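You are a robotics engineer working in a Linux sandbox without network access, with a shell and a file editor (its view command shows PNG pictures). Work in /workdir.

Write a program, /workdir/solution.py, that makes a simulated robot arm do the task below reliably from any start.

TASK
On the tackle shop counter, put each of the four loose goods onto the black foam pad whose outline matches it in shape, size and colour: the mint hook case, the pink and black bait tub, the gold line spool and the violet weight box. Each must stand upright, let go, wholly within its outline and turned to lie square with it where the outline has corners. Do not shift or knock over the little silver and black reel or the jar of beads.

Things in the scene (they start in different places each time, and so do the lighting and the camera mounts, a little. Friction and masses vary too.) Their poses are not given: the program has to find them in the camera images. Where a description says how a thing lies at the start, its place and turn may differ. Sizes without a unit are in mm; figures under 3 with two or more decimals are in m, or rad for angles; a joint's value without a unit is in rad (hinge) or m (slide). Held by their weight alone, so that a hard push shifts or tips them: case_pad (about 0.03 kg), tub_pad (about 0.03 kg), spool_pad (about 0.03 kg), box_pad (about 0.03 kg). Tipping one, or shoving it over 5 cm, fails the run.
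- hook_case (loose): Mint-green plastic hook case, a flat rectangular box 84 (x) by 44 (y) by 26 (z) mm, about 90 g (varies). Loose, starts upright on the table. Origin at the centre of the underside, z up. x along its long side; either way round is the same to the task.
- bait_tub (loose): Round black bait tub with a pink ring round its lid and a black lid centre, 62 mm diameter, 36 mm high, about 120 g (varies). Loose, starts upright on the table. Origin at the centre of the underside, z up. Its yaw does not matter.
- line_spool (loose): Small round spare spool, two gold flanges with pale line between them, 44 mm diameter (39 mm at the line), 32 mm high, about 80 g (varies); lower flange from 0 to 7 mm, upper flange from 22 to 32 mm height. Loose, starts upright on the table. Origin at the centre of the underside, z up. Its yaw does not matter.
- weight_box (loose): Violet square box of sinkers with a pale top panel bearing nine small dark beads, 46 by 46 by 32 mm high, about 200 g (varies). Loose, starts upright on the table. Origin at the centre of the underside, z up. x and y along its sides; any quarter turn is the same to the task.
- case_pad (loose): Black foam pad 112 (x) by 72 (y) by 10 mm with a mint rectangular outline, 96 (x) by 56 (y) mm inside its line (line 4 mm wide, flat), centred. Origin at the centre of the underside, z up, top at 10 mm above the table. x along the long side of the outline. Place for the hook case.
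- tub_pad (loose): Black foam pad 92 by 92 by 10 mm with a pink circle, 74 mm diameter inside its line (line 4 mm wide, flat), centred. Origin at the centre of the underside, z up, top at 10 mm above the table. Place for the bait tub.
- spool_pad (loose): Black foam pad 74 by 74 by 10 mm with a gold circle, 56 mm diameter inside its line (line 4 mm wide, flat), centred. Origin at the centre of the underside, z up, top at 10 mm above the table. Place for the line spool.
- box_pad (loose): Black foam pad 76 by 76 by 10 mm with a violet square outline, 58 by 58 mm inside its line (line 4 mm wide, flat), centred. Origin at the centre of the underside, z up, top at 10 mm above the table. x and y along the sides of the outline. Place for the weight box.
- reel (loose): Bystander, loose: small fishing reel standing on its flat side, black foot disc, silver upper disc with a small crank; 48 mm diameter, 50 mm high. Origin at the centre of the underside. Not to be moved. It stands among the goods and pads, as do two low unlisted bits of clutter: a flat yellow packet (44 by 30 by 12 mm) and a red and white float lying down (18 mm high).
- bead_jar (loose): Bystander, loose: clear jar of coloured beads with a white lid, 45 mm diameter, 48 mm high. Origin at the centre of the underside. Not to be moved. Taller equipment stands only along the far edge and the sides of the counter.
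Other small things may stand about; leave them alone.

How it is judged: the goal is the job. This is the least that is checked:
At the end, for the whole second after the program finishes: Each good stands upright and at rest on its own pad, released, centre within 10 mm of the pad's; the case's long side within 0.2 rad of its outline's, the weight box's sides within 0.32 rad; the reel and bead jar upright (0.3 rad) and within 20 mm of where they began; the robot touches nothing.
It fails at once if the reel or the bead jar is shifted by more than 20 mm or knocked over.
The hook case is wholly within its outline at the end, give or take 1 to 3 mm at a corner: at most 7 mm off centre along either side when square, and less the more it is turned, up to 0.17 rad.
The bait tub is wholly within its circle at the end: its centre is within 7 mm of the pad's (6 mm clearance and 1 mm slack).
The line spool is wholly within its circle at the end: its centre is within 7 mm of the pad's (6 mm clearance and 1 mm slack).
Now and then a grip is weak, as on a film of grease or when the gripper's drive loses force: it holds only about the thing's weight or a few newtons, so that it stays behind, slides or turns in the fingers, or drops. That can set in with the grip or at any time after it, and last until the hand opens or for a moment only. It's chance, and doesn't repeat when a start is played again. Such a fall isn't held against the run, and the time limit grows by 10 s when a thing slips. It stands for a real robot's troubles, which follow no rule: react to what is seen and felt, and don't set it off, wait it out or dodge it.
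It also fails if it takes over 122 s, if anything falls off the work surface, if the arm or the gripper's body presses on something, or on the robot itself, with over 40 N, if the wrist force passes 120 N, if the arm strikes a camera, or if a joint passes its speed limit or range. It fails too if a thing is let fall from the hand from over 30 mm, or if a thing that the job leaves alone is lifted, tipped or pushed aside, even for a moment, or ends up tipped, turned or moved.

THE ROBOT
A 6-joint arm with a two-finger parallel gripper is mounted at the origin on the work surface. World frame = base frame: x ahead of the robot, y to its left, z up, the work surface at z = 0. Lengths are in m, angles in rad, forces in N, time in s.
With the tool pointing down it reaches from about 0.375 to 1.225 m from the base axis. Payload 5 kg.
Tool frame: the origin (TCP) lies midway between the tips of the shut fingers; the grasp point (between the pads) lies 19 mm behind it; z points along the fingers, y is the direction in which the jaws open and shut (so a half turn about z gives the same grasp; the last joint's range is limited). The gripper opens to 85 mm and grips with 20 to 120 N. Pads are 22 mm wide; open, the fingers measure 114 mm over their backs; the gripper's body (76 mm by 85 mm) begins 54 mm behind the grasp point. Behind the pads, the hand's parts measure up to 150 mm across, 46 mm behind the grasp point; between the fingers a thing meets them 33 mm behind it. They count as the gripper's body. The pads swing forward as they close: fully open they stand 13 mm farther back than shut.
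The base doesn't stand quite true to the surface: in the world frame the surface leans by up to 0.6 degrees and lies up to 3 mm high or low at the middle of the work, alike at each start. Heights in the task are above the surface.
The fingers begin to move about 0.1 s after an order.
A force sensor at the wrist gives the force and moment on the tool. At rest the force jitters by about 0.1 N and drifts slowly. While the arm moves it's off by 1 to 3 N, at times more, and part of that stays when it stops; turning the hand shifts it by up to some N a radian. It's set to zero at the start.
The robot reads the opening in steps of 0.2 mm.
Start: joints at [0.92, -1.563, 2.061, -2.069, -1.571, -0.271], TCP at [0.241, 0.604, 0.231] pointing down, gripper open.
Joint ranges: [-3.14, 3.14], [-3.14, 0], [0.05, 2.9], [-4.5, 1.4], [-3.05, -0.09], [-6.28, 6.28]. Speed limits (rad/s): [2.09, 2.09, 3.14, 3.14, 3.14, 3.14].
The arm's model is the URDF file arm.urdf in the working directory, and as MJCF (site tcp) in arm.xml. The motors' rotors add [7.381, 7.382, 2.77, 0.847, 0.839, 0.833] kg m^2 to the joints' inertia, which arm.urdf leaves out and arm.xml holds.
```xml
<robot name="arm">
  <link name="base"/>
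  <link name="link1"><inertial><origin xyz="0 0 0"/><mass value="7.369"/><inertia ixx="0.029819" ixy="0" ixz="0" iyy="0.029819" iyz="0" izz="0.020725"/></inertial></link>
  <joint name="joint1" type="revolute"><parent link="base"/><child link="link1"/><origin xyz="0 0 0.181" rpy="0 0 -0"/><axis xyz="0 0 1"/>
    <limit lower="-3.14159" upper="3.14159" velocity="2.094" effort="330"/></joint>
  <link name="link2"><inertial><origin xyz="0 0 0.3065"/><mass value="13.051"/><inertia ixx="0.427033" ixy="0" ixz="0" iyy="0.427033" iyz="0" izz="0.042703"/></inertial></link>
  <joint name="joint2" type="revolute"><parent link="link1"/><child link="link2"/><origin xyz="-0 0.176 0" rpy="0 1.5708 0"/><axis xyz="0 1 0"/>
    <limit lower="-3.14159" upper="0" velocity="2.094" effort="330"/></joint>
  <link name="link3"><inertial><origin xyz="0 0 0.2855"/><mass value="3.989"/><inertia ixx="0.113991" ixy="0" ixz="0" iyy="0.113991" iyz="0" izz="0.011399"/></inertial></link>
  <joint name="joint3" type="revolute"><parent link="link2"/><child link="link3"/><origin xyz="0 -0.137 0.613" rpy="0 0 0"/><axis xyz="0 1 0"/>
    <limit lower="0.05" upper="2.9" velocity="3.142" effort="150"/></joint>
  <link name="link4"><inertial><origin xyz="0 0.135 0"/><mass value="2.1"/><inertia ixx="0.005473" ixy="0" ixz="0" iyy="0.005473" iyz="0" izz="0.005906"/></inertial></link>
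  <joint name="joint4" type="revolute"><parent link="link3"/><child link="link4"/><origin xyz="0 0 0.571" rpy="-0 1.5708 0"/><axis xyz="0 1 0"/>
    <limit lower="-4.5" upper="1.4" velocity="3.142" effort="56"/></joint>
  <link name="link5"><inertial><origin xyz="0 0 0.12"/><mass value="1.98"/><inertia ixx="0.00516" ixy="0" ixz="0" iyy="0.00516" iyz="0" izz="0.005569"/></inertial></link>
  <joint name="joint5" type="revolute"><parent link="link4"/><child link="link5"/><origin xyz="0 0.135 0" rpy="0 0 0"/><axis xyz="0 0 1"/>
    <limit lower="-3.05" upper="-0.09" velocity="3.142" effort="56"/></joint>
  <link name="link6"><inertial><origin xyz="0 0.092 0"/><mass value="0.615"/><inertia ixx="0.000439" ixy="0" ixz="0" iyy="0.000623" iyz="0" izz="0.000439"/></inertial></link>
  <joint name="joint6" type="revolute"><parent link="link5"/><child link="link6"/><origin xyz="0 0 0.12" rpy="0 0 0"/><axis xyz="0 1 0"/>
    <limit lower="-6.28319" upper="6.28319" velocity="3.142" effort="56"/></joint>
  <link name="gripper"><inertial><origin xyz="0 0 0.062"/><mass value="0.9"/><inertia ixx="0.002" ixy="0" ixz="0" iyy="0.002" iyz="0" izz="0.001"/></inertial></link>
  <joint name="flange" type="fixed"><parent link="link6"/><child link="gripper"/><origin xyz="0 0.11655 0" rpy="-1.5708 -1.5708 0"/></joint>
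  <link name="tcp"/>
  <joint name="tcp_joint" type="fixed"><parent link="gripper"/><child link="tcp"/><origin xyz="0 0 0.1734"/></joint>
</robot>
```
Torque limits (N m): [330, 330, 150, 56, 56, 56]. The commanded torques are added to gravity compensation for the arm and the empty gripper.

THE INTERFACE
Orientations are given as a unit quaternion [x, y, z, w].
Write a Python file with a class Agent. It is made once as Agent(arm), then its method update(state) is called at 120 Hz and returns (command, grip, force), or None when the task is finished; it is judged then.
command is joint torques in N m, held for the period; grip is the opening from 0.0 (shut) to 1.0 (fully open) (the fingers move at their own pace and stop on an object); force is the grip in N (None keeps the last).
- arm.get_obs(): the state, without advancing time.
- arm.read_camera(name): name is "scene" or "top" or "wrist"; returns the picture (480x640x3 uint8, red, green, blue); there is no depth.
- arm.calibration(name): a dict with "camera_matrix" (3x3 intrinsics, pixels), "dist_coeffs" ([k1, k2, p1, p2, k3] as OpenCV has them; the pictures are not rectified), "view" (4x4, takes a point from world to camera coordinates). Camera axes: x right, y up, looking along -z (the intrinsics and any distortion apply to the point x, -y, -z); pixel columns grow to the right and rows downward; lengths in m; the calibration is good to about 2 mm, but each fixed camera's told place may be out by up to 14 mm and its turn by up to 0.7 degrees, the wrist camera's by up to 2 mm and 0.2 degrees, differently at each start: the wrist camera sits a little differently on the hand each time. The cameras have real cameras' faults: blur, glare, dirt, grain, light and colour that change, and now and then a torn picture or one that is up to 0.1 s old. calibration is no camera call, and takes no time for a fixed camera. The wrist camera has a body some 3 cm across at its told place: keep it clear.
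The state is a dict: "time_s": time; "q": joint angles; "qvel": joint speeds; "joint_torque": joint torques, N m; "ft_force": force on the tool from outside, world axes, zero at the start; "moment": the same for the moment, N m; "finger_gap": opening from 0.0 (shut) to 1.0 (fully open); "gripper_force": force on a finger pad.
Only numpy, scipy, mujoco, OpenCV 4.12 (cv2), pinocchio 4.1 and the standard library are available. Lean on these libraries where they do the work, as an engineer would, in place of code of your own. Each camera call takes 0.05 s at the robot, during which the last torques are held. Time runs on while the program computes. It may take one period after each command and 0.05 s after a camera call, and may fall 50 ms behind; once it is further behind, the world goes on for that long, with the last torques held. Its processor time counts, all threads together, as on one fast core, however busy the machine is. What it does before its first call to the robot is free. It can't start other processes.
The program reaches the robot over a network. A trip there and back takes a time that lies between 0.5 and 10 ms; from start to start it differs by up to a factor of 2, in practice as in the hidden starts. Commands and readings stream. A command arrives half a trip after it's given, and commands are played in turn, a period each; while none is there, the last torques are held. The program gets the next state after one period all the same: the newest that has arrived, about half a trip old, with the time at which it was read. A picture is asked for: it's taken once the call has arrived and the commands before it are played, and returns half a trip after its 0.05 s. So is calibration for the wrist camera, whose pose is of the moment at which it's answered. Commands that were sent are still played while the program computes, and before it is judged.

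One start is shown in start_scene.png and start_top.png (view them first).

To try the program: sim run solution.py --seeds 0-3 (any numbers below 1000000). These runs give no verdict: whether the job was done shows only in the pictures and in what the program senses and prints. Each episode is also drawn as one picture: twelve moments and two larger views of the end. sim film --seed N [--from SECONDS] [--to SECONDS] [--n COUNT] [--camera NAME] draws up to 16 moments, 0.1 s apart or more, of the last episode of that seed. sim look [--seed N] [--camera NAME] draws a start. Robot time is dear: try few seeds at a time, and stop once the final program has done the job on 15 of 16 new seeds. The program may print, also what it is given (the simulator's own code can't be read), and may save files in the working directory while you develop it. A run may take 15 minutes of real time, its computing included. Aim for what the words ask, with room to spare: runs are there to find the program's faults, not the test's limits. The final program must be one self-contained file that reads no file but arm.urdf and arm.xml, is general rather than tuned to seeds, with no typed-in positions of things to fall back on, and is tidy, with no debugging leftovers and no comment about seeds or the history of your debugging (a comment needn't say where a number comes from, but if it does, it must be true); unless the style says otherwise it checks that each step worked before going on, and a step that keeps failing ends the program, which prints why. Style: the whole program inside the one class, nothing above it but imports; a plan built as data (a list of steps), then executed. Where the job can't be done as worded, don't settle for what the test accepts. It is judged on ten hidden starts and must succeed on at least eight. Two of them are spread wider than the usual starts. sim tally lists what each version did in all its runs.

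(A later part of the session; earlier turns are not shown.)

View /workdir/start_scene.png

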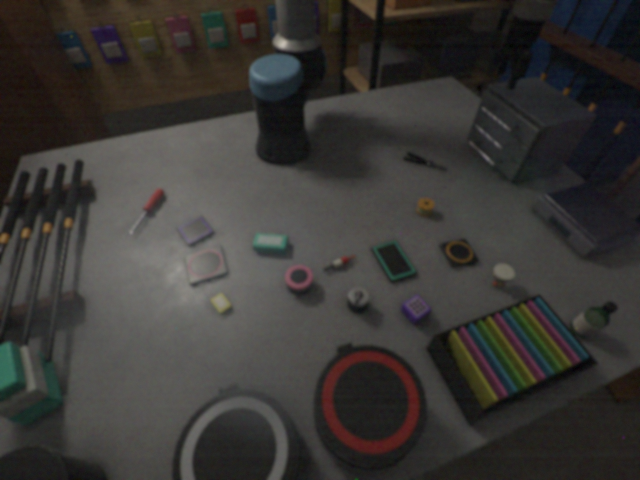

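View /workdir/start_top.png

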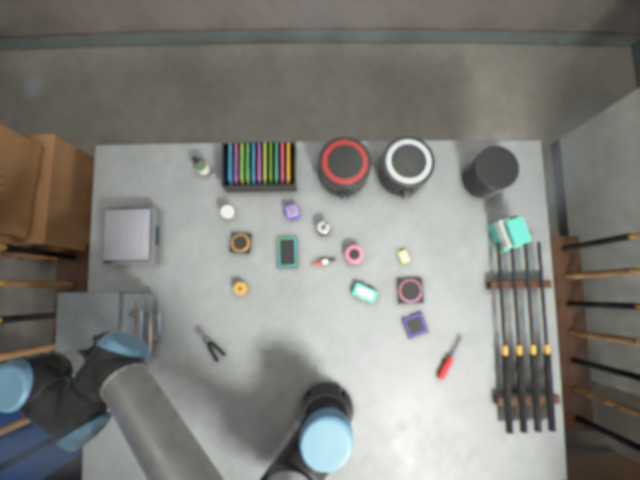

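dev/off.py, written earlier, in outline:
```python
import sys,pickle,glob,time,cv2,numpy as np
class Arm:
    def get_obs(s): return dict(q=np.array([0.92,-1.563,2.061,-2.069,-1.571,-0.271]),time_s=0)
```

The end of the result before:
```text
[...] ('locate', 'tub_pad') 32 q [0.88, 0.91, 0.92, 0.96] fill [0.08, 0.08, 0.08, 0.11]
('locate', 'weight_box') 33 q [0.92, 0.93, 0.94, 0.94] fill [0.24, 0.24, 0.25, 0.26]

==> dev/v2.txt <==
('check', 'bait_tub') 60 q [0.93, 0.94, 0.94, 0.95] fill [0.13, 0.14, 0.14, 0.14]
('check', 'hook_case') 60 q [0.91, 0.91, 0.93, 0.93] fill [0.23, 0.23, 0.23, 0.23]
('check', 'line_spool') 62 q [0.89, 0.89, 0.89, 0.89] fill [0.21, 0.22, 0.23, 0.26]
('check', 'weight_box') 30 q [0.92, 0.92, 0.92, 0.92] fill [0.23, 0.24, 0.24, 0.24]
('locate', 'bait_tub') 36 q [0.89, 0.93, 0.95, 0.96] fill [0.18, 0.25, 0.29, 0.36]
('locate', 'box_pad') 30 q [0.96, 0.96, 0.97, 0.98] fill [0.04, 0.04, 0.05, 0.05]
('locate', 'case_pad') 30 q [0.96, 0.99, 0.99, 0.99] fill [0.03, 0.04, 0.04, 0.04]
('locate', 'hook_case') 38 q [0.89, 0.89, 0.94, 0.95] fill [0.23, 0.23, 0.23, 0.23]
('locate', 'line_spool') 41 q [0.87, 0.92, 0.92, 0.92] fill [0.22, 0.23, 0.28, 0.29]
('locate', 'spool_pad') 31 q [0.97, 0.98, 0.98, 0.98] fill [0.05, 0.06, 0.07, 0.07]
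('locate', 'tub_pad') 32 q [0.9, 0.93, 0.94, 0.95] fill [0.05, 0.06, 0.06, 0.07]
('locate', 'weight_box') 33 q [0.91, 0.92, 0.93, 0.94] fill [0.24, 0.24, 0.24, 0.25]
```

```bash
cd /workdir; cp dev/v2.py solution.py; cat > dev/off4.py <<'E'
import sys;sys.path.insert(0,'dev')
from off import *
from collections import defaultdict
R=defaultdict(list)
for f in sys.argv[1:]:
    D=pickle.load(open(f,'rb'));A=Agent(Arm());A.poses=D['poses']
    V=[A.make_view(p[2],p[3],p[4]) for p in D['pics'][:8]]
    for n in A.THINGS:
        r=[A.search(v,n,v.eye[:2],.3) for v in V];ok=[p is not None and np.linalg.norm(p[:2]-A.poses[n][:2])<.012 for m,p in r]
        t=sorted([m for (m,p),o in zip(r,ok) if o]+[0,0])
        R[n].append((t[-1],t[-2],max([m for (m,p),o in zip(r,ok) if not o],default=0),np.hypot(*A.poses[n][:2]),np.degrees(np.arctan2(*A.poses[n][1::-1]))))
for n,a in R.items(): a=np.array(a);print(n,'best',a[:,0].min().round(2),'2nd',a[:,1].min().round(2),'false',a[:,2].max().round(2),'r',a[:,3].min().round(2),a[:,3].max().round(2),'deg',a[:,4].min().round(),a[:,4].max().round())
E
OMP_NUM_THREADS=1 python dev/off4.py dev/data/r_*; cat solution.py
```

```text
hook_case best 0.9 2nd 0.72 false 0.44 r 0.43 0.67 deg -44.0 46.0
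bait_tub best 0.85 2nd 0.55 false 0.36 r 0.43 0.68 deg -45.0 44.0
line_spool best 0.92 2nd 0.92 false 0.7 r 0.44 0.71 deg -45.0 44.0
weight_box best 0.88 2nd 0.83 false 0.57 r 0.48 0.72 deg -51.0 39.0
case_pad best 0.78 2nd 0.7 false 0.37 r 0.43 0.72 deg -28.0 51.0
tub_pad best 0.9 2nd 0.69 false 0.25 r 0.42 0.7 deg -51.0 22.0
spool_pad best 0.95 2nd 0.93 false 0.24 r 0.45 0.7 deg -51.0 42.0
box_pad best 0.89 2nd 0.74 false 0.45 r 0.43 0.69 deg -49.0 49.0
from collections import Counter
from itertools import product
from types import SimpleNamespace

import cv2
import mujoco
import numpy as np
from scipy import ndimage
from scipy.interpolate import CubicSpline
from scipy.optimize import least_squares


class Agent:
    """Puts each of four goods on its matching pad, guided by the wrist camera.

    The plan is a list of (action, thing) steps. An action is a generator that
    yields once per control period and returns None, or the reason it failed.
    The hand always points down: its pose, like a thing's, is (x, y, z, yaw).
    A thing's z is that of its top face.
    """

    # Every top face is a coloured ring. outer and hole are half sizes (one number
    # for a circle), body is the half size of the whole thing, hue is in degrees.
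    THINGS = {
        "hook_case": dict(hue=165, outer=(.042, .022), hole=(.030, .013), body=(.042, .022), height=.026),
        "bait_tub": dict(hue=340, outer=(.0315,), hole=(.021,), body=(.031,), height=.036),
        "line_spool": dict(hue=35, outer=(.022,), hole=(.007,), body=(.022,), height=.032),
        "weight_box": dict(hue=260, outer=(.023, .023), hole=(.018, .018), body=(.023, .023), height=.032),
        "case_pad": dict(hue=165, outer=(.052, .032), hole=(.048, .028), body=(.056, .036), height=.010),
        "tub_pad": dict(hue=340, outer=(.041,), hole=(.037,), body=(.056,), height=.010),
        "spool_pad": dict(hue=35, outer=(.032,), hole=(.028,), body=(.045,), height=.010),
        "box_pad": dict(hue=260, outer=(.033, .033), hole=(.029, .029), body=(.038, .038), height=.010),
    }
    PAD_OF = {"hook_case": "case_pad", "bait_tub": "tub_pad", "line_spool": "spool_pad", "weight_box": "box_pad"}
    DELIVERY = ("locate", "pick", "carry", "place", "check")
    MAX_OFFSET = .0035      # of the 6 mm between a centred good and its line
    MAX_FAILURES = dict(survey=2, calibrate=3, find=2, locate=3, pick=5, carry=4, place=4, check=4, recheck=2)
    LAST_RECHECK_TIME = 105.

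    KP, KD = 500., 42.
    JOINT_SPEED = .6 * np.array([2.09, 2.09, 3.14, 3.14, 3.14, 3.14])
    REACH = (.36, .88)

    STROKE = .085
    GRIP_FORCE = 60.
    JAW_MARGIN = .007       # per side, between a good and the opened pads
    TIP_HEIGHT = .004       # of the TCP above the underside of a gripped good
    CARRY_HEIGHT = .075     # TCP heights above the counter
    LOOK_HEIGHT = .20
    SURVEY_HEIGHT = .38
    LOOK_SETBACK = .058     # of the TCP from a thing, to have the camera about above it
    # Survey stations as (distance from the base, bearing in degrees).
    STATIONS = ((.53, 42), (.66, 36), (.66, 12), (.66, -12), (.66, -36), (.53, -42), (.52, -14), (.52, 14))

    # The part of the wrist picture that the open hand leaves free.
    CLEAR_PIXELS = ((0, 0), (639, 0), (639, 335), (560, 335), (490, 285), (410, 285),
                    (410, 400), (200, 400), (200, 285), (125, 285), (55, 335), (0, 335))
    MIN_FIT = .8

    # Obstacle map: a square of cells about a point ahead of the base, at several heights.
    MAP_CENTRE, MAP_HALF, MAP_CELL = (.55, 0.), .72, .003
    LAYERS = (.008, .034, .085, .14)
    RIM_RADIUS, RIM_HEIGHT = .022, .044     # between the jar's lid and the reel's upper disc

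    def __init__(self, arm):
        cv2.setNumThreads(1)
        self.arm = arm
        self.model = mujoco.MjModel.from_xml_path("arm.xml")
        self.model.opt.gravity[:] = 0
        self.model.opt.disableflags |= mujoco.mjtDisableBit.mjDSBL_CONSTRAINT
        self.data = mujoco.MjData(self.model)
        self.clear = cv2.fillPoly(np.zeros((480, 640), np.uint8), [np.array(self.CLEAR_PIXELS)], 1)

        self.poses = {}                 # latest pose of each thing
        self.counter_heights = {}       # pad -> (x, y, height of the counter there)
        self.clutter = None             # occupancy of all else, per layer
        self.camera_shift = np.zeros(3)
        self.held = None                # the TCP's height and turn relative to the gripped good
        self.plan = self.build_plan()

        self.state = arm.get_obs()
        self.q, self.qd, self.qdd = self.state["q"].copy(), np.zeros(6), np.zeros(6)
        self.coasting = False
        self.opening = self.STROKE
        position, rotation = self.forward(self.q)
        self.hand = np.r_[position, np.arctan2(rotation[1, 0], rotation[0, 0])]
        self.program = self.execute()

    # ------------------------------------------------------------------ plan

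    def build_plan(self):
        goods = list(self.PAD_OF)
        plan = [("survey", "counter"), ("calibrate", "camera")]
        for good in goods:
            plan.append(("locate", self.PAD_OF[good]))
            plan += [(action, good) for action in self.DELIVERY]
        return plan + [("recheck", good) for good in goods[:-1]]

    def remedy(self, action, name):
        """The steps to run in place of one that failed."""
        if action in ("survey", "calibrate"):
            return [(action, name)]
        if action == "locate":
            return [("find", name), (action, name)]
        if action == "find":
            return [("survey", name)]
        last = self.DELIVERY.index("check" if action == "recheck" else action)
        steps = [(step, name) for step in self.DELIVERY[:last + 1]]
        if action in ("carry", "place"):
            steps.insert(1, ("locate", self.PAD_OF[name]))      # the falling good may have nudged it
        return steps

    def execute(self):
        steps, failures = list(self.plan), Counter()
        while steps:
            step = action, name = steps.pop(0)
            problem = yield from getattr(self, action)(name)
            if problem is None:
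                continue
            failures[step] += 1
            print(f"{self.now:.1f} s: {action} {name} failed: {problem}")
            if failures[step] >= self.MAX_FAILURES[action]:
                print(f"Giving up: {action} {name} failed {failures[step]} times, last because {problem}.")
                yield from self.rise(self.LOOK_HEIGHT)
                return
            steps[:0] = self.remedy(action, name)
        print(f"{self.now:.1f} s: all four goods are on their pads.")

    def update(self, state):
        self.state = state
        try:
            next(self.program)
        except StopIteration:
            return None
        return self.torque(), self.opening / self.STROKE, self.GRIP_FORCE

    # --------------------------------------------------------------- actions

    def survey(self, subject):
        """Sweep the counter for one lost thing, or at first for all goods and pads and whatever else stands about."""
        names = [subject] if subject in self.THINGS else list(self.THINGS)
        yield from self.open_aloft(self.SURVEY_HEIGHT - .06)
        views, best = [], {}
        for radius, bearing in self.STATIONS:
            bearing = np.radians(bearing)
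            yield from self.move([*radius * self.heading(bearing), self.SURVEY_HEIGHT, bearing])
            view = yield from self.snap()
            views.append(view)
            for name in names:
                match, pose = self.search(view, name, view.eye[:2], .30)
                if match > best.get(name, (self.least_match(name),))[0]:
                    best[name] = match, pose, view
                yield from self.hold()
        for name, (_, pose, view) in best.items():
            self.poses[name] = pose
            if name not in self.PAD_OF:
                self.note(self.fit(view, {name: pose}))
                yield from self.hold()
        missing = [name for name in names if name not in best and (name == subject or name not in self.poses)]
        if missing:
            return ", ".join(missing) + " not seen standing upright"
        if self.clutter is None:
            yield from self.map_clutter(views)

    def calibrate(self, _):
        """Look at a pad from opposite sides, and shift the camera so that both views agree."""
        pad = min(self.PAD_OF.values(), key=lambda name: np.linalg.norm(self.poses[name][:2] - self.MAP_CENTRE))
        seen, turns = [], []
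        for turn in (0., np.pi):
            poses = yield from self.measure(pad, turn)
            if not poses:
                return f"the outline of {pad} is not seen clearly"
            seen.append(poses[pad][:2])
            turns.append(self.forward(self.q)[1][:2, :2])
        shift = np.linalg.solve(turns[0] - turns[1], seen[1] - seen[0])
        if np.linalg.norm(shift) > .012:
            return "the two views disagree"
        self.camera_shift[:2] += shift

    def find(self, name):
        """Look from high up for a thing that is not where it was thought to be."""
        yield from self.look_at(self.poses[name], self.SURVEY_HEIGHT)
        view = yield from self.snap()
        match, pose = self.search(view, name, view.eye[:2], .30)
        if match < self.least_match(name):
            return "it is not seen standing upright nearby"
        self.poses[name] = pose

    def locate(self, name):
        """Measure a thing's pose from straight above; a pad that its good covers is measured with the good."""
        for good, pad in self.PAD_OF.items():
            if name == pad and self.at_pad(good, self.poses[good]):
                name = good
        if not (yield from self.measure(name)):
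            return "it is not seen clearly, or does not stand upright"

    def pick(self, good):
        x, y, _, yaw = self.poses[good]
        thing = self.THINGS[good]
        width = 2 * thing["body"][-1]
        floor = self.support_height(good)
        hand_yaw = self.roomiest_yaw(good, (x, y), yaw)
        self.opening = width + 2 * self.JAW_MARGIN
        yield from self.move([x, y, self.hand[2], hand_yaw])
        yield from self.move([x, y, floor + self.CARRY_HEIGHT - .015, hand_yaw])
        yield from self.wait(1., until=lambda: self.gap < self.opening + .002)
        felt = yield from self.lower(floor + self.TIP_HEIGHT, speed=.11, limit=8.)
        if felt:
            if self.hand[2] > floor + .013:
                yield from self.rise(self.LOOK_HEIGHT)
                return "the fingers met something on the way down"
            floor = self.hand[2]
            yield from self.move(self.hand + [0, 0, self.TIP_HEIGHT, 0])
        yield from self.set_opening(0.)
        if abs(self.gap - width) > .005:
            problem = f"the fingers closed to {self.gap * 1e3:.0f} mm, not {width * 1e3:.0f} mm"
            yield from self.release(width)
            return problem
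        self.held = SimpleNamespace(tip=self.hand[2] - floor, turn=hand_yaw - yaw)
        yield from self.rise(self.counter_height(x, y) + self.CARRY_HEIGHT, speed=.2)
        yield from self.wait(.15)
        if self.hand_is_empty(good):
            return "it slipped out of the fingers"
        if self.state["gripper_force"] < self.GRIP_FORCE / 2:
            return (yield from self.set_down(good, floor)) or "the grip was weak, so it was put back"

    def carry(self, good):
        x, y, _, yaw = self.poses[self.PAD_OF[good]]
        hand_yaw = self.roomiest_yaw(good, (x, y), yaw + self.held.turn)
        yield from self.hold()
        route = self.route(good, np.array([x, y, self.counter_height(x, y) + self.CARRY_HEIGHT, hand_yaw]))
        gap = self.gap
        yield from self.hold()
        for _ in self.follow(route, speed=.35):
            if self.gap > gap - .002:
                self.poses[good][:2] = self.forward(self.state["q"])[0][:2]
            yield
        if self.hand_is_empty(good):
            return "it slipped out of the fingers"

    def place(self, good):
        pad = self.PAD_OF[good]
        self.poses[good] = self.poses[pad] + [0, 0, self.THINGS[good]["height"], 0]
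        return (yield from self.set_down(good, self.support_height(good)))

    def check(self, good):
        """Compare the good with its outline in one and the same picture."""
        poses = yield from self.measure(good)
        if self.PAD_OF[good] not in poses:
            return "it is not seen upright on its pad"
        offset = self.offset(good, poses[good], poses[self.PAD_OF[good]])
        if offset > self.MAX_OFFSET:
            return f"its edge is {offset * 1e3:.1f} mm from where it belongs"
        print(f"{self.now:.1f} s: {good} is on its pad, within {offset * 1e3:.1f} mm")

    def recheck(self, good):
        """Make sure that later work has not disturbed a good, if there is time."""
        if self.now < self.LAST_RECHECK_TIME:
            return (yield from self.check(good))

    # -------------------------------------------------------------- geometry

    @staticmethod
    def heading(angle):
        return np.array([np.cos(angle), np.sin(angle)])

    @staticmethod
    def signed_distance(points, pose, half):
        """Distance of points outside (+) or inside (-) a circle or a rectangle."""
        dx, dy = points[..., 0] - pose[0], points[..., 1] - pose[1]
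        if len(half) == 1:
            return np.hypot(dx, dy) - half[0]
        c, s = np.cos(pose[3]), np.sin(pose[3])
        return np.maximum(abs(c * dx + s * dy) - half[0], abs(c * dy - s * dx) - half[1])

    @staticmethod
    def grid(centre, half, cell):
        """World x, y of a square of cells; rows run along x and columns along y."""
        ticks = np.arange(-round(half / cell), round(half / cell) + 1) * cell
        return np.stack(np.meshgrid(centre[0] + ticks, centre[1] + ticks, indexing="ij"), -1).astype(np.float32)

    def symmetry(self, name):
        """The least turn that leaves a thing looking the same; 0 if it is round."""
        half = self.THINGS[name]["outer"]
        return 0. if len(half) == 1 else np.pi / 2 if half[0] == half[1] else np.pi

    def offset(self, good, pose, pad_pose):
        """How much of the 6 mm between the good and its line is used up at the worst point."""
        half = self.THINGS[good]["body"]
        if len(half) == 1:
            return np.linalg.norm(pose[:2] - pad_pose[:2])
        along, across = self.heading(pose[3]) * half[0], self.heading(pose[3] + np.pi / 2) * half[1]
        corners = np.array([pose[:2] + a * along + b * across for a, b in product((-1, 1), repeat=2)])
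        return self.signed_distance(corners, pad_pose, half).max()

    def note(self, poses):
        """Keep measured poses; a pad's also tells the height of the counter there."""
        for name, pose in poses.items():
            self.poses[name] = pose.copy()
            if name not in self.PAD_OF:
< truncated lines 309-479 >
..., guesses)
            if poses:
                return poses
        return {}

    def look_at(self, pose, height, turn=0.):
        """Bring the camera over a point."""
        yield from self.open_aloft(self.LOOK_HEIGHT)
        yaw = np.arctan2(pose[1], pose[0]) + turn
        yield from self.move([*pose[:2] - self.LOOK_SETBACK * self.heading(yaw), height, yaw])
        yield from self.wait(1., until=lambda: self.gap > self.STROKE - .004)

    def measure(self, name, turn=0.):
        """Poses of a thing, and of its pad if that is at it, on which two pictures from above agree."""
        yield from self.look_at(self.poses[name], self.LOOK_HEIGHT, turn)
        results = []
        for attempt in range(6):
            view = yield from self.snap()
            poses = yield from self.recognise(view, name)
            yield from self.hold()
            self.note(poses)
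            if not poses:
                if attempt >= 2 and not results:
                    break
                # Glare and lens dirt move with the camera, so try again with it turned.
                yield from self.look_at(self.poses[name], self.LOOK_HEIGHT + .03, turn + .5 * (-1) ** attempt)
            elif np.linalg.norm(poses[name][:2] - view.eye[:2]) > .025:
                yield from self.look_at(poses[name], self.LOOK_HEIGHT, turn)
            elif any(earlier.keys() == poses.keys() and all(abs(earlier[key] - poses[key])[:2].max() < .001
                                                            for key in poses) for earlier in results):
                return poses
            else:
                results.append(poses)
        return {}

    # ------------------------------------------------------------- obstacles

    def foreground(self, view):
        """Masks of what is unlike both the counter and its shadows, and of all that has sharp edges."""
        rgb = cv2.GaussianBlur(view.rgb, (0, 0), 1.2)
        grey, chroma = cv2.transform(rgb, np.full((1, 3), 1 / 3)), np.ptp(np.array(cv2.split(rgb)), axis=0)
        coarse = cv2.medianBlur(cv2.convertScaleAbs(grey[::8, ::8], alpha=100), 21)
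        ratio = grey / (cv2.resize(coarse, grey.shape[::-1]) / 100 + .01)
        root = np.sqrt(grey)
        slope = cv2.magnitude(cv2.Sobel(root, -1, 1, 0), cv2.Sobel(root, -1, 0, 1)) / 8
        edges = (slope > max(.022, 4 * np.median(slope[:285:4, ::4]))) * self.clear
        near_edge = cv2.dilate(edges, np.ones((9, 9))) > 0
        unlike = ((chroma > .25) | near_edge & ((ratio < .42) | (ratio > 1.25))) * self.clear
        return [cv2.morphologyEx(mask, cv2.MORPH_CLOSE, np.ones((size, size))) for mask, size in ((unlike, 7), (edges, 17))]

    def roundness(self, view, points):
        """For each cell, how much of a rim like the jar's or the reel's shows round it, and whether it is in view."""
        cell = points[1, 0, 0] - points[0, 0, 0]
        root = cv2.GaussianBlur(np.sqrt(view.rgb[..., 1]), (0, 0), 1.)
        patch = self.grid((0, 0), self.RIM_RADIUS + .006, cell)
        rim = np.exp(-(self.signed_distance(patch, (0, 0), [self.RIM_RADIUS]) / .0025) ** 2)
        twice = 2 * np.arctan2(patch[..., 1], patch[..., 0])
        flat = self.sample(view, root, points, self.RIM_HEIGHT)
        dx, dy = cv2.Sobel(flat, -1, 0, 1), cv2.Sobel(flat, -1, 1, 0)
        power = dx * dx + dy * dy + .03
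        score = (cv2.filter2D((dx * dx - dy * dy) / power, -1, rim * np.cos(twice))
                 + cv2.filter2D(2 * dx * dy / power, -1, rim * np.sin(twice))) / rim.sum()
        seen = cv2.erode(self.sample(view, self.clear, points, self.RIM_HEIGHT), np.ones(patch.shape[:2]))
        return score * seen, seen

    def map_clutter(self, views):
        """Map low clutter, the reel and the jar, and tall equipment, as a distance field per layer.

        A cell is taken if it shows as foreground in nearly every view that has it.
        """
        points = self.grid(self.MAP_CENTRE, self.MAP_HALF, self.MAP_CELL)
        seen, hits = np.zeros((2, len(self.LAYERS), *points.shape[:2]), np.float32)
        for view in views:
            unlike, edges = self.foreground(view)
            yield from self.hold()
            for layer, mask in ((0, unlike), (2, edges), (3, edges)):
                in_view, hit = cv2.split(self.sample(view, cv2.merge([self.clear, mask]), points, self.LAYERS[layer]))
                seen[layer] += in_view
                hits[layer] += hit
            score, in_view = self.roundness(view, points)
            seen[1] += in_view
            hits[1] += score
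            yield from self.hold()
        known = np.min([self.signed_distance(points, pose, self.THINGS[name]["body"])
                        for name, pose in self.poses.items()], 0)
        taken = (hits > .7 * seen) & (seen > 0) & (known > .008)

        rims = hits[1] / (seen[1] + .5) * (known > .015)
        taken[1] = False
        for _ in ("reel", "bead_jar"):
            centre = points[np.unravel_index(rims.argmax(), rims.shape)]
            distance = self.signed_distance(points, centre, [self.RIM_RADIUS + .003])
            taken[1] |= distance < 0
            rims[distance < .02] = 0
        taken[0] |= taken[1]
        # Only large patches high up are equipment; small ones are left over from the low things.
        for cells in taken[2:]:
            cells &= known > .02
            labels = ndimage.label(cells)[0]
            cells &= (np.bincount(labels.ravel()) * self.MAP_CELL ** 2 > .0025)[labels]
        self.clutter = [cv2.distanceTransform((~cells).astype(np.uint8), cv2.DIST_L2, 5) * self.MAP_CELL
                        for cells in taken]

    def clearance(self, points, layer, ignored):
        """Distance from points to the nearest thing that reaches up to a layer."""
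        cells = (points - self.MAP_CENTRE + self.MAP_HALF) / self.MAP_CELL
        distance = ndimage.map_coordinates(self.clutter[layer], np.moveaxis(cells, -1, 0), order=1, mode="nearest")
        for name, pose in self.poses.items():
            if name not in ignored and self.THINGS[name]["height"] + .01 > self.LAYERS[layer]:
                distance = np.minimum(distance, self.signed_distance(points, pose, self.THINGS[name]["body"]))
        return np.maximum(distance, 0)

    def roomiest_yaw(self, good, centre, yaw):
        """Of the hand's turns that suit a good, the one that keeps farthest from other things."""
        step = self.symmetry(good) or np.pi / 18
        outward = np.arctan2(centre[1], centre[0])
        yaws = outward + (yaw - outward + np.arange(0, 2 * np.pi - .01, step) + np.pi) % (2 * np.pi) - np.pi
        jaw = self.THINGS[good]["body"][-1] + self.JAW_MARGIN
        # The hand's cross-section at each layer: (x from, x to, half width, weight).
        sections = ((-.012, .012, jaw + .015, 1.), (-.018, .018, jaw + .028, 3.),
                    (-.038, .038, .075, 1.), (-.040, .090, .045, 1.))
        cost = .02 * abs(yaws - outward) + .02 * abs(yaws - self.hand[3])
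        ahead, aside = self.heading(yaws).T[:, None], self.heading(yaws + np.pi / 2).T[:, None]
        for layer, (back, front, half, weight) in enumerate(sections):
            outline = np.array(list(product(np.linspace(back, front, 5), (-half, .008 - half, half - .008, half))))
            points = centre + outline[:, :1] * ahead + outline[:, 1:] * aside
            closeness = np.exp(-self.clearance(points, layer, (good, *self.pads_under(centre))) / .01)
            cost += weight * (closeness.mean(1) + closeness.max(1))
        return yaws[cost.argmin()]

    def route(self, good, goal):
        """A short curve to the goal that passes over as little as possible, in case the good drops."""
        line = self.arc(goal, 33)
        chord = goal[:2] - self.hand[:2]
        length = np.linalg.norm(chord)
        side = np.array([-chord[1], chord[0]]) / max(length, 1e-6)
        waves = np.sin(np.outer((1, 2, 3, 4), np.linspace(0, np.pi, len(line))))
        sizes = np.array(list(product(*(np.linspace(-most, most, count)
                                        for most, count in ((.18, 13), (.075, 7), (.05, 5), (.025, 3))))))
        curves = line[:, :2] + (min(1., length / .35) * sizes @ waves)[..., None] * side
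        radius = np.linalg.norm(self.THINGS[good]["body"])
        # (layer, things that do not count, room wanted, cost of having none)
        hazards = ((0, (good, self.PAD_OF[good]), radius, 2), (0, self.THINGS, radius + .015, 20),
                   (1, (good,), radius + .03, 30), (2, (), .08, 20), (3, (), .09, 20))
        cost = np.ones(curves.shape[:2])
        for layer, ignored, room, weight in hazards:
            cost += weight * np.clip(1 - self.clearance(curves, layer, ignored) / room, 0, 1)
        distance, ends = np.linalg.norm(curves, axis=2), np.linalg.norm(line[[0, -1], :2], axis=1)
        cost += 100 * ((distance < min(.43, ends.min() - .005)) | (distance > max(.74, ends.max() + .005)))
        line[:, :2] = curves[(cost[:, 1:] * np.linalg.norm(np.diff(curves, axis=1), axis=2)).sum(1).argmin()]
        return line

    # ---------------------------------------------------------------- motion

    @property
    def now(self):
        return self.state["time_s"]

    @property
    def gap(self):
        return self.state["finger_gap"] * self.STROKE

    def hand_is_empty(self, good):
        return self.gap < self.THINGS[good]["body"][-1]

    def forward(self, q):
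        self.data.qpos[:] = q
        mujoco.mj_kinematics(self.model, self.data)
        mujoco.mj_comPos(self.model, self.data)
        return self.data.site_xpos[0].copy(), self.data.site_xmat[0].reshape(3, 3).copy()

    def inverse(self, pose, q):
        c, s = self.heading(pose[3])
        wanted, jacobian = np.array([[c, s, 0], [s, -c, 0], [0, 0, -1]]), np.zeros((6, 6))
        for _ in range(3):
            position, rotation = self.forward(q)
            mujoco.mj_jacSite(self.model, self.data, jacobian[:3], jacobian[3:], 0)
            turn = cv2.Rodrigues(wanted @ rotation.T)[0].ravel()
            q = q + np.linalg.solve(jacobian, np.r_[pose[:3] - position, turn])
        return q

    def torque(self):
        """Computed-torque PD, on top of the robot's own gravity compensation."""
        if self.coasting:
            self.coasting = False
            return np.zeros(6)
        q, qvel = self.state["q"], self.state["qvel"]
        self.data.qpos[:], self.data.qvel[:] = q, self.qd
        self.data.qacc[:] = self.qdd + self.KP * (self.q - q) + self.KD * (self.qd - qvel)
        mujoco.mj_inverse(self.model, self.data)
        return self.data.qfrc_inverse.copy()

    def settled(self):
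        return abs(self.q - self.state["q"]).max() < .0012 and abs(self.state["qvel"]).max() < .005

    def hold(self):
        """Come to rest and send no torque: the last one stays on during a picture or a long computation."""
        yield
        yield from self.wait(.6, until=self.settled)
        self.coasting = True
        yield

    def wait(self, seconds, until=lambda: False):
        end = self.now + seconds
        while self.now < end and not until():
            yield

    def arc(self, goal, count=12):
        """Poses from the hand's to the goal, evenly spaced in cylindrical coordinates."""
        ends = [[np.hypot(x, y), np.arctan2(y, x), z, yaw] for x, y, z, yaw in (self.hand, goal)]
        radius, bearing, z, yaw = np.linspace(*ends, count).T
        return np.c_[radius * np.cos(bearing), radius * np.sin(bearing), z, yaw]

    def follow(self, poses, speed, stop=lambda: False):
        """Run through poses with minimum-jerk timing; returns True if stopped early."""
        joints = [self.q]
        for pose in poses[1:]:
            joints.append(self.inverse(pose, joints[-1]))
        knots = np.linspace(0, 1, len(poses))
        path = CubicSpline(knots, joints)
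        length = np.linalg.norm(np.diff(poses[:, :3], axis=0), axis=1).sum()
        travel = abs(path(knots, 1)).max(0)
        duration = max(1.875 * length / speed, 1.875 * (travel / self.JOINT_SPEED).max(),
                       np.sqrt(5.8 * length / 2.5), np.sqrt(5.8 * travel.max() / 8), .1)
        yield
        start, phase = self.now, 0.
        while phase < 1:
            phase = min((self.now - start) / duration, 1.)
            s = phase ** 3 * (10 - 15 * phase + 6 * phase ** 2)
            sd = 30 * (phase * (1 - phase)) ** 2 / duration
            sdd = 60 * phase * (1 - phase) * (1 - 2 * phase) / duration ** 2
            self.q, self.qd, self.qdd = path(s), path(s, 1) * sd, path(s, 2) * sd ** 2 + path(s, 1) * sdd
            yield
            if stop():
                self.q, self.qd, self.qdd = self.state["q"].copy(), np.zeros(6), np.zeros(6)
                self.hand = np.r_[self.forward(self.q)[0], np.interp(s, knots, poses[:, 3])]
                return True
        self.hand = poses[-1].copy()
        return False

    def move(self, goal, speed=.8):
        if abs(np.array(goal) - self.hand).max() > 1e-5:
            yield from self.follow(self.arc(goal), speed)

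    def rise(self, height, speed=.5):
        if self.hand[2] < height:
            yield from self.move([*self.hand[:2], height, self.hand[3]], speed)

    def open_aloft(self, height):
        """Take the empty hand up, then open it out of the camera's way."""
        yield from self.rise(height)
        self.opening = self.STROKE

    def lower(self, height, speed, limit):
        """Go straight down; returns True if stopped by an upward force or by the fingers losing their load."""
        forces = []
        for _ in self.wait(.06):
            forces.append(self.state["ft_force"][2])
            yield
        most_force, least_gap = np.mean(forces) + limit, self.gap - .005
        return (yield from self.follow(self.arc([*self.hand[:2], height, self.hand[3]], 4), speed,
                                       lambda: self.state["ft_force"][2] > most_force or self.gap < least_gap))

    def set_opening(self, opening):
        """Order an opening and wait for the fingers to come to rest."""
        self.opening = opening
        yield from self.wait(.2)
        for _ in range(15):
            before = self.gap
            yield from self.wait(.1)
            if abs(self.gap - before) < .0005:
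                return

    def set_down(self, good, floor):
        """Lower a good until its support is felt, then let go. The slow stage confirms the fast one."""
        for above, speed, limit in ((.006, .12, 6.), (-.006, .025, 4.)):
            yield from self.lower(floor + self.held.tip + above, speed, limit)
            yield from self.wait(.5, until=lambda: self.state["gripper_force"] > 1.)
            if self.hand_is_empty(good):
                return "it slipped out of the fingers"
        yield from self.release(2 * self.THINGS[good]["body"][-1])

    def release(self, width):
        yield from self.set_opening(max(width, self.gap) + 2 * self.JAW_MARGIN)
        yield from self.rise(self.LOOK_HEIGHT)
```

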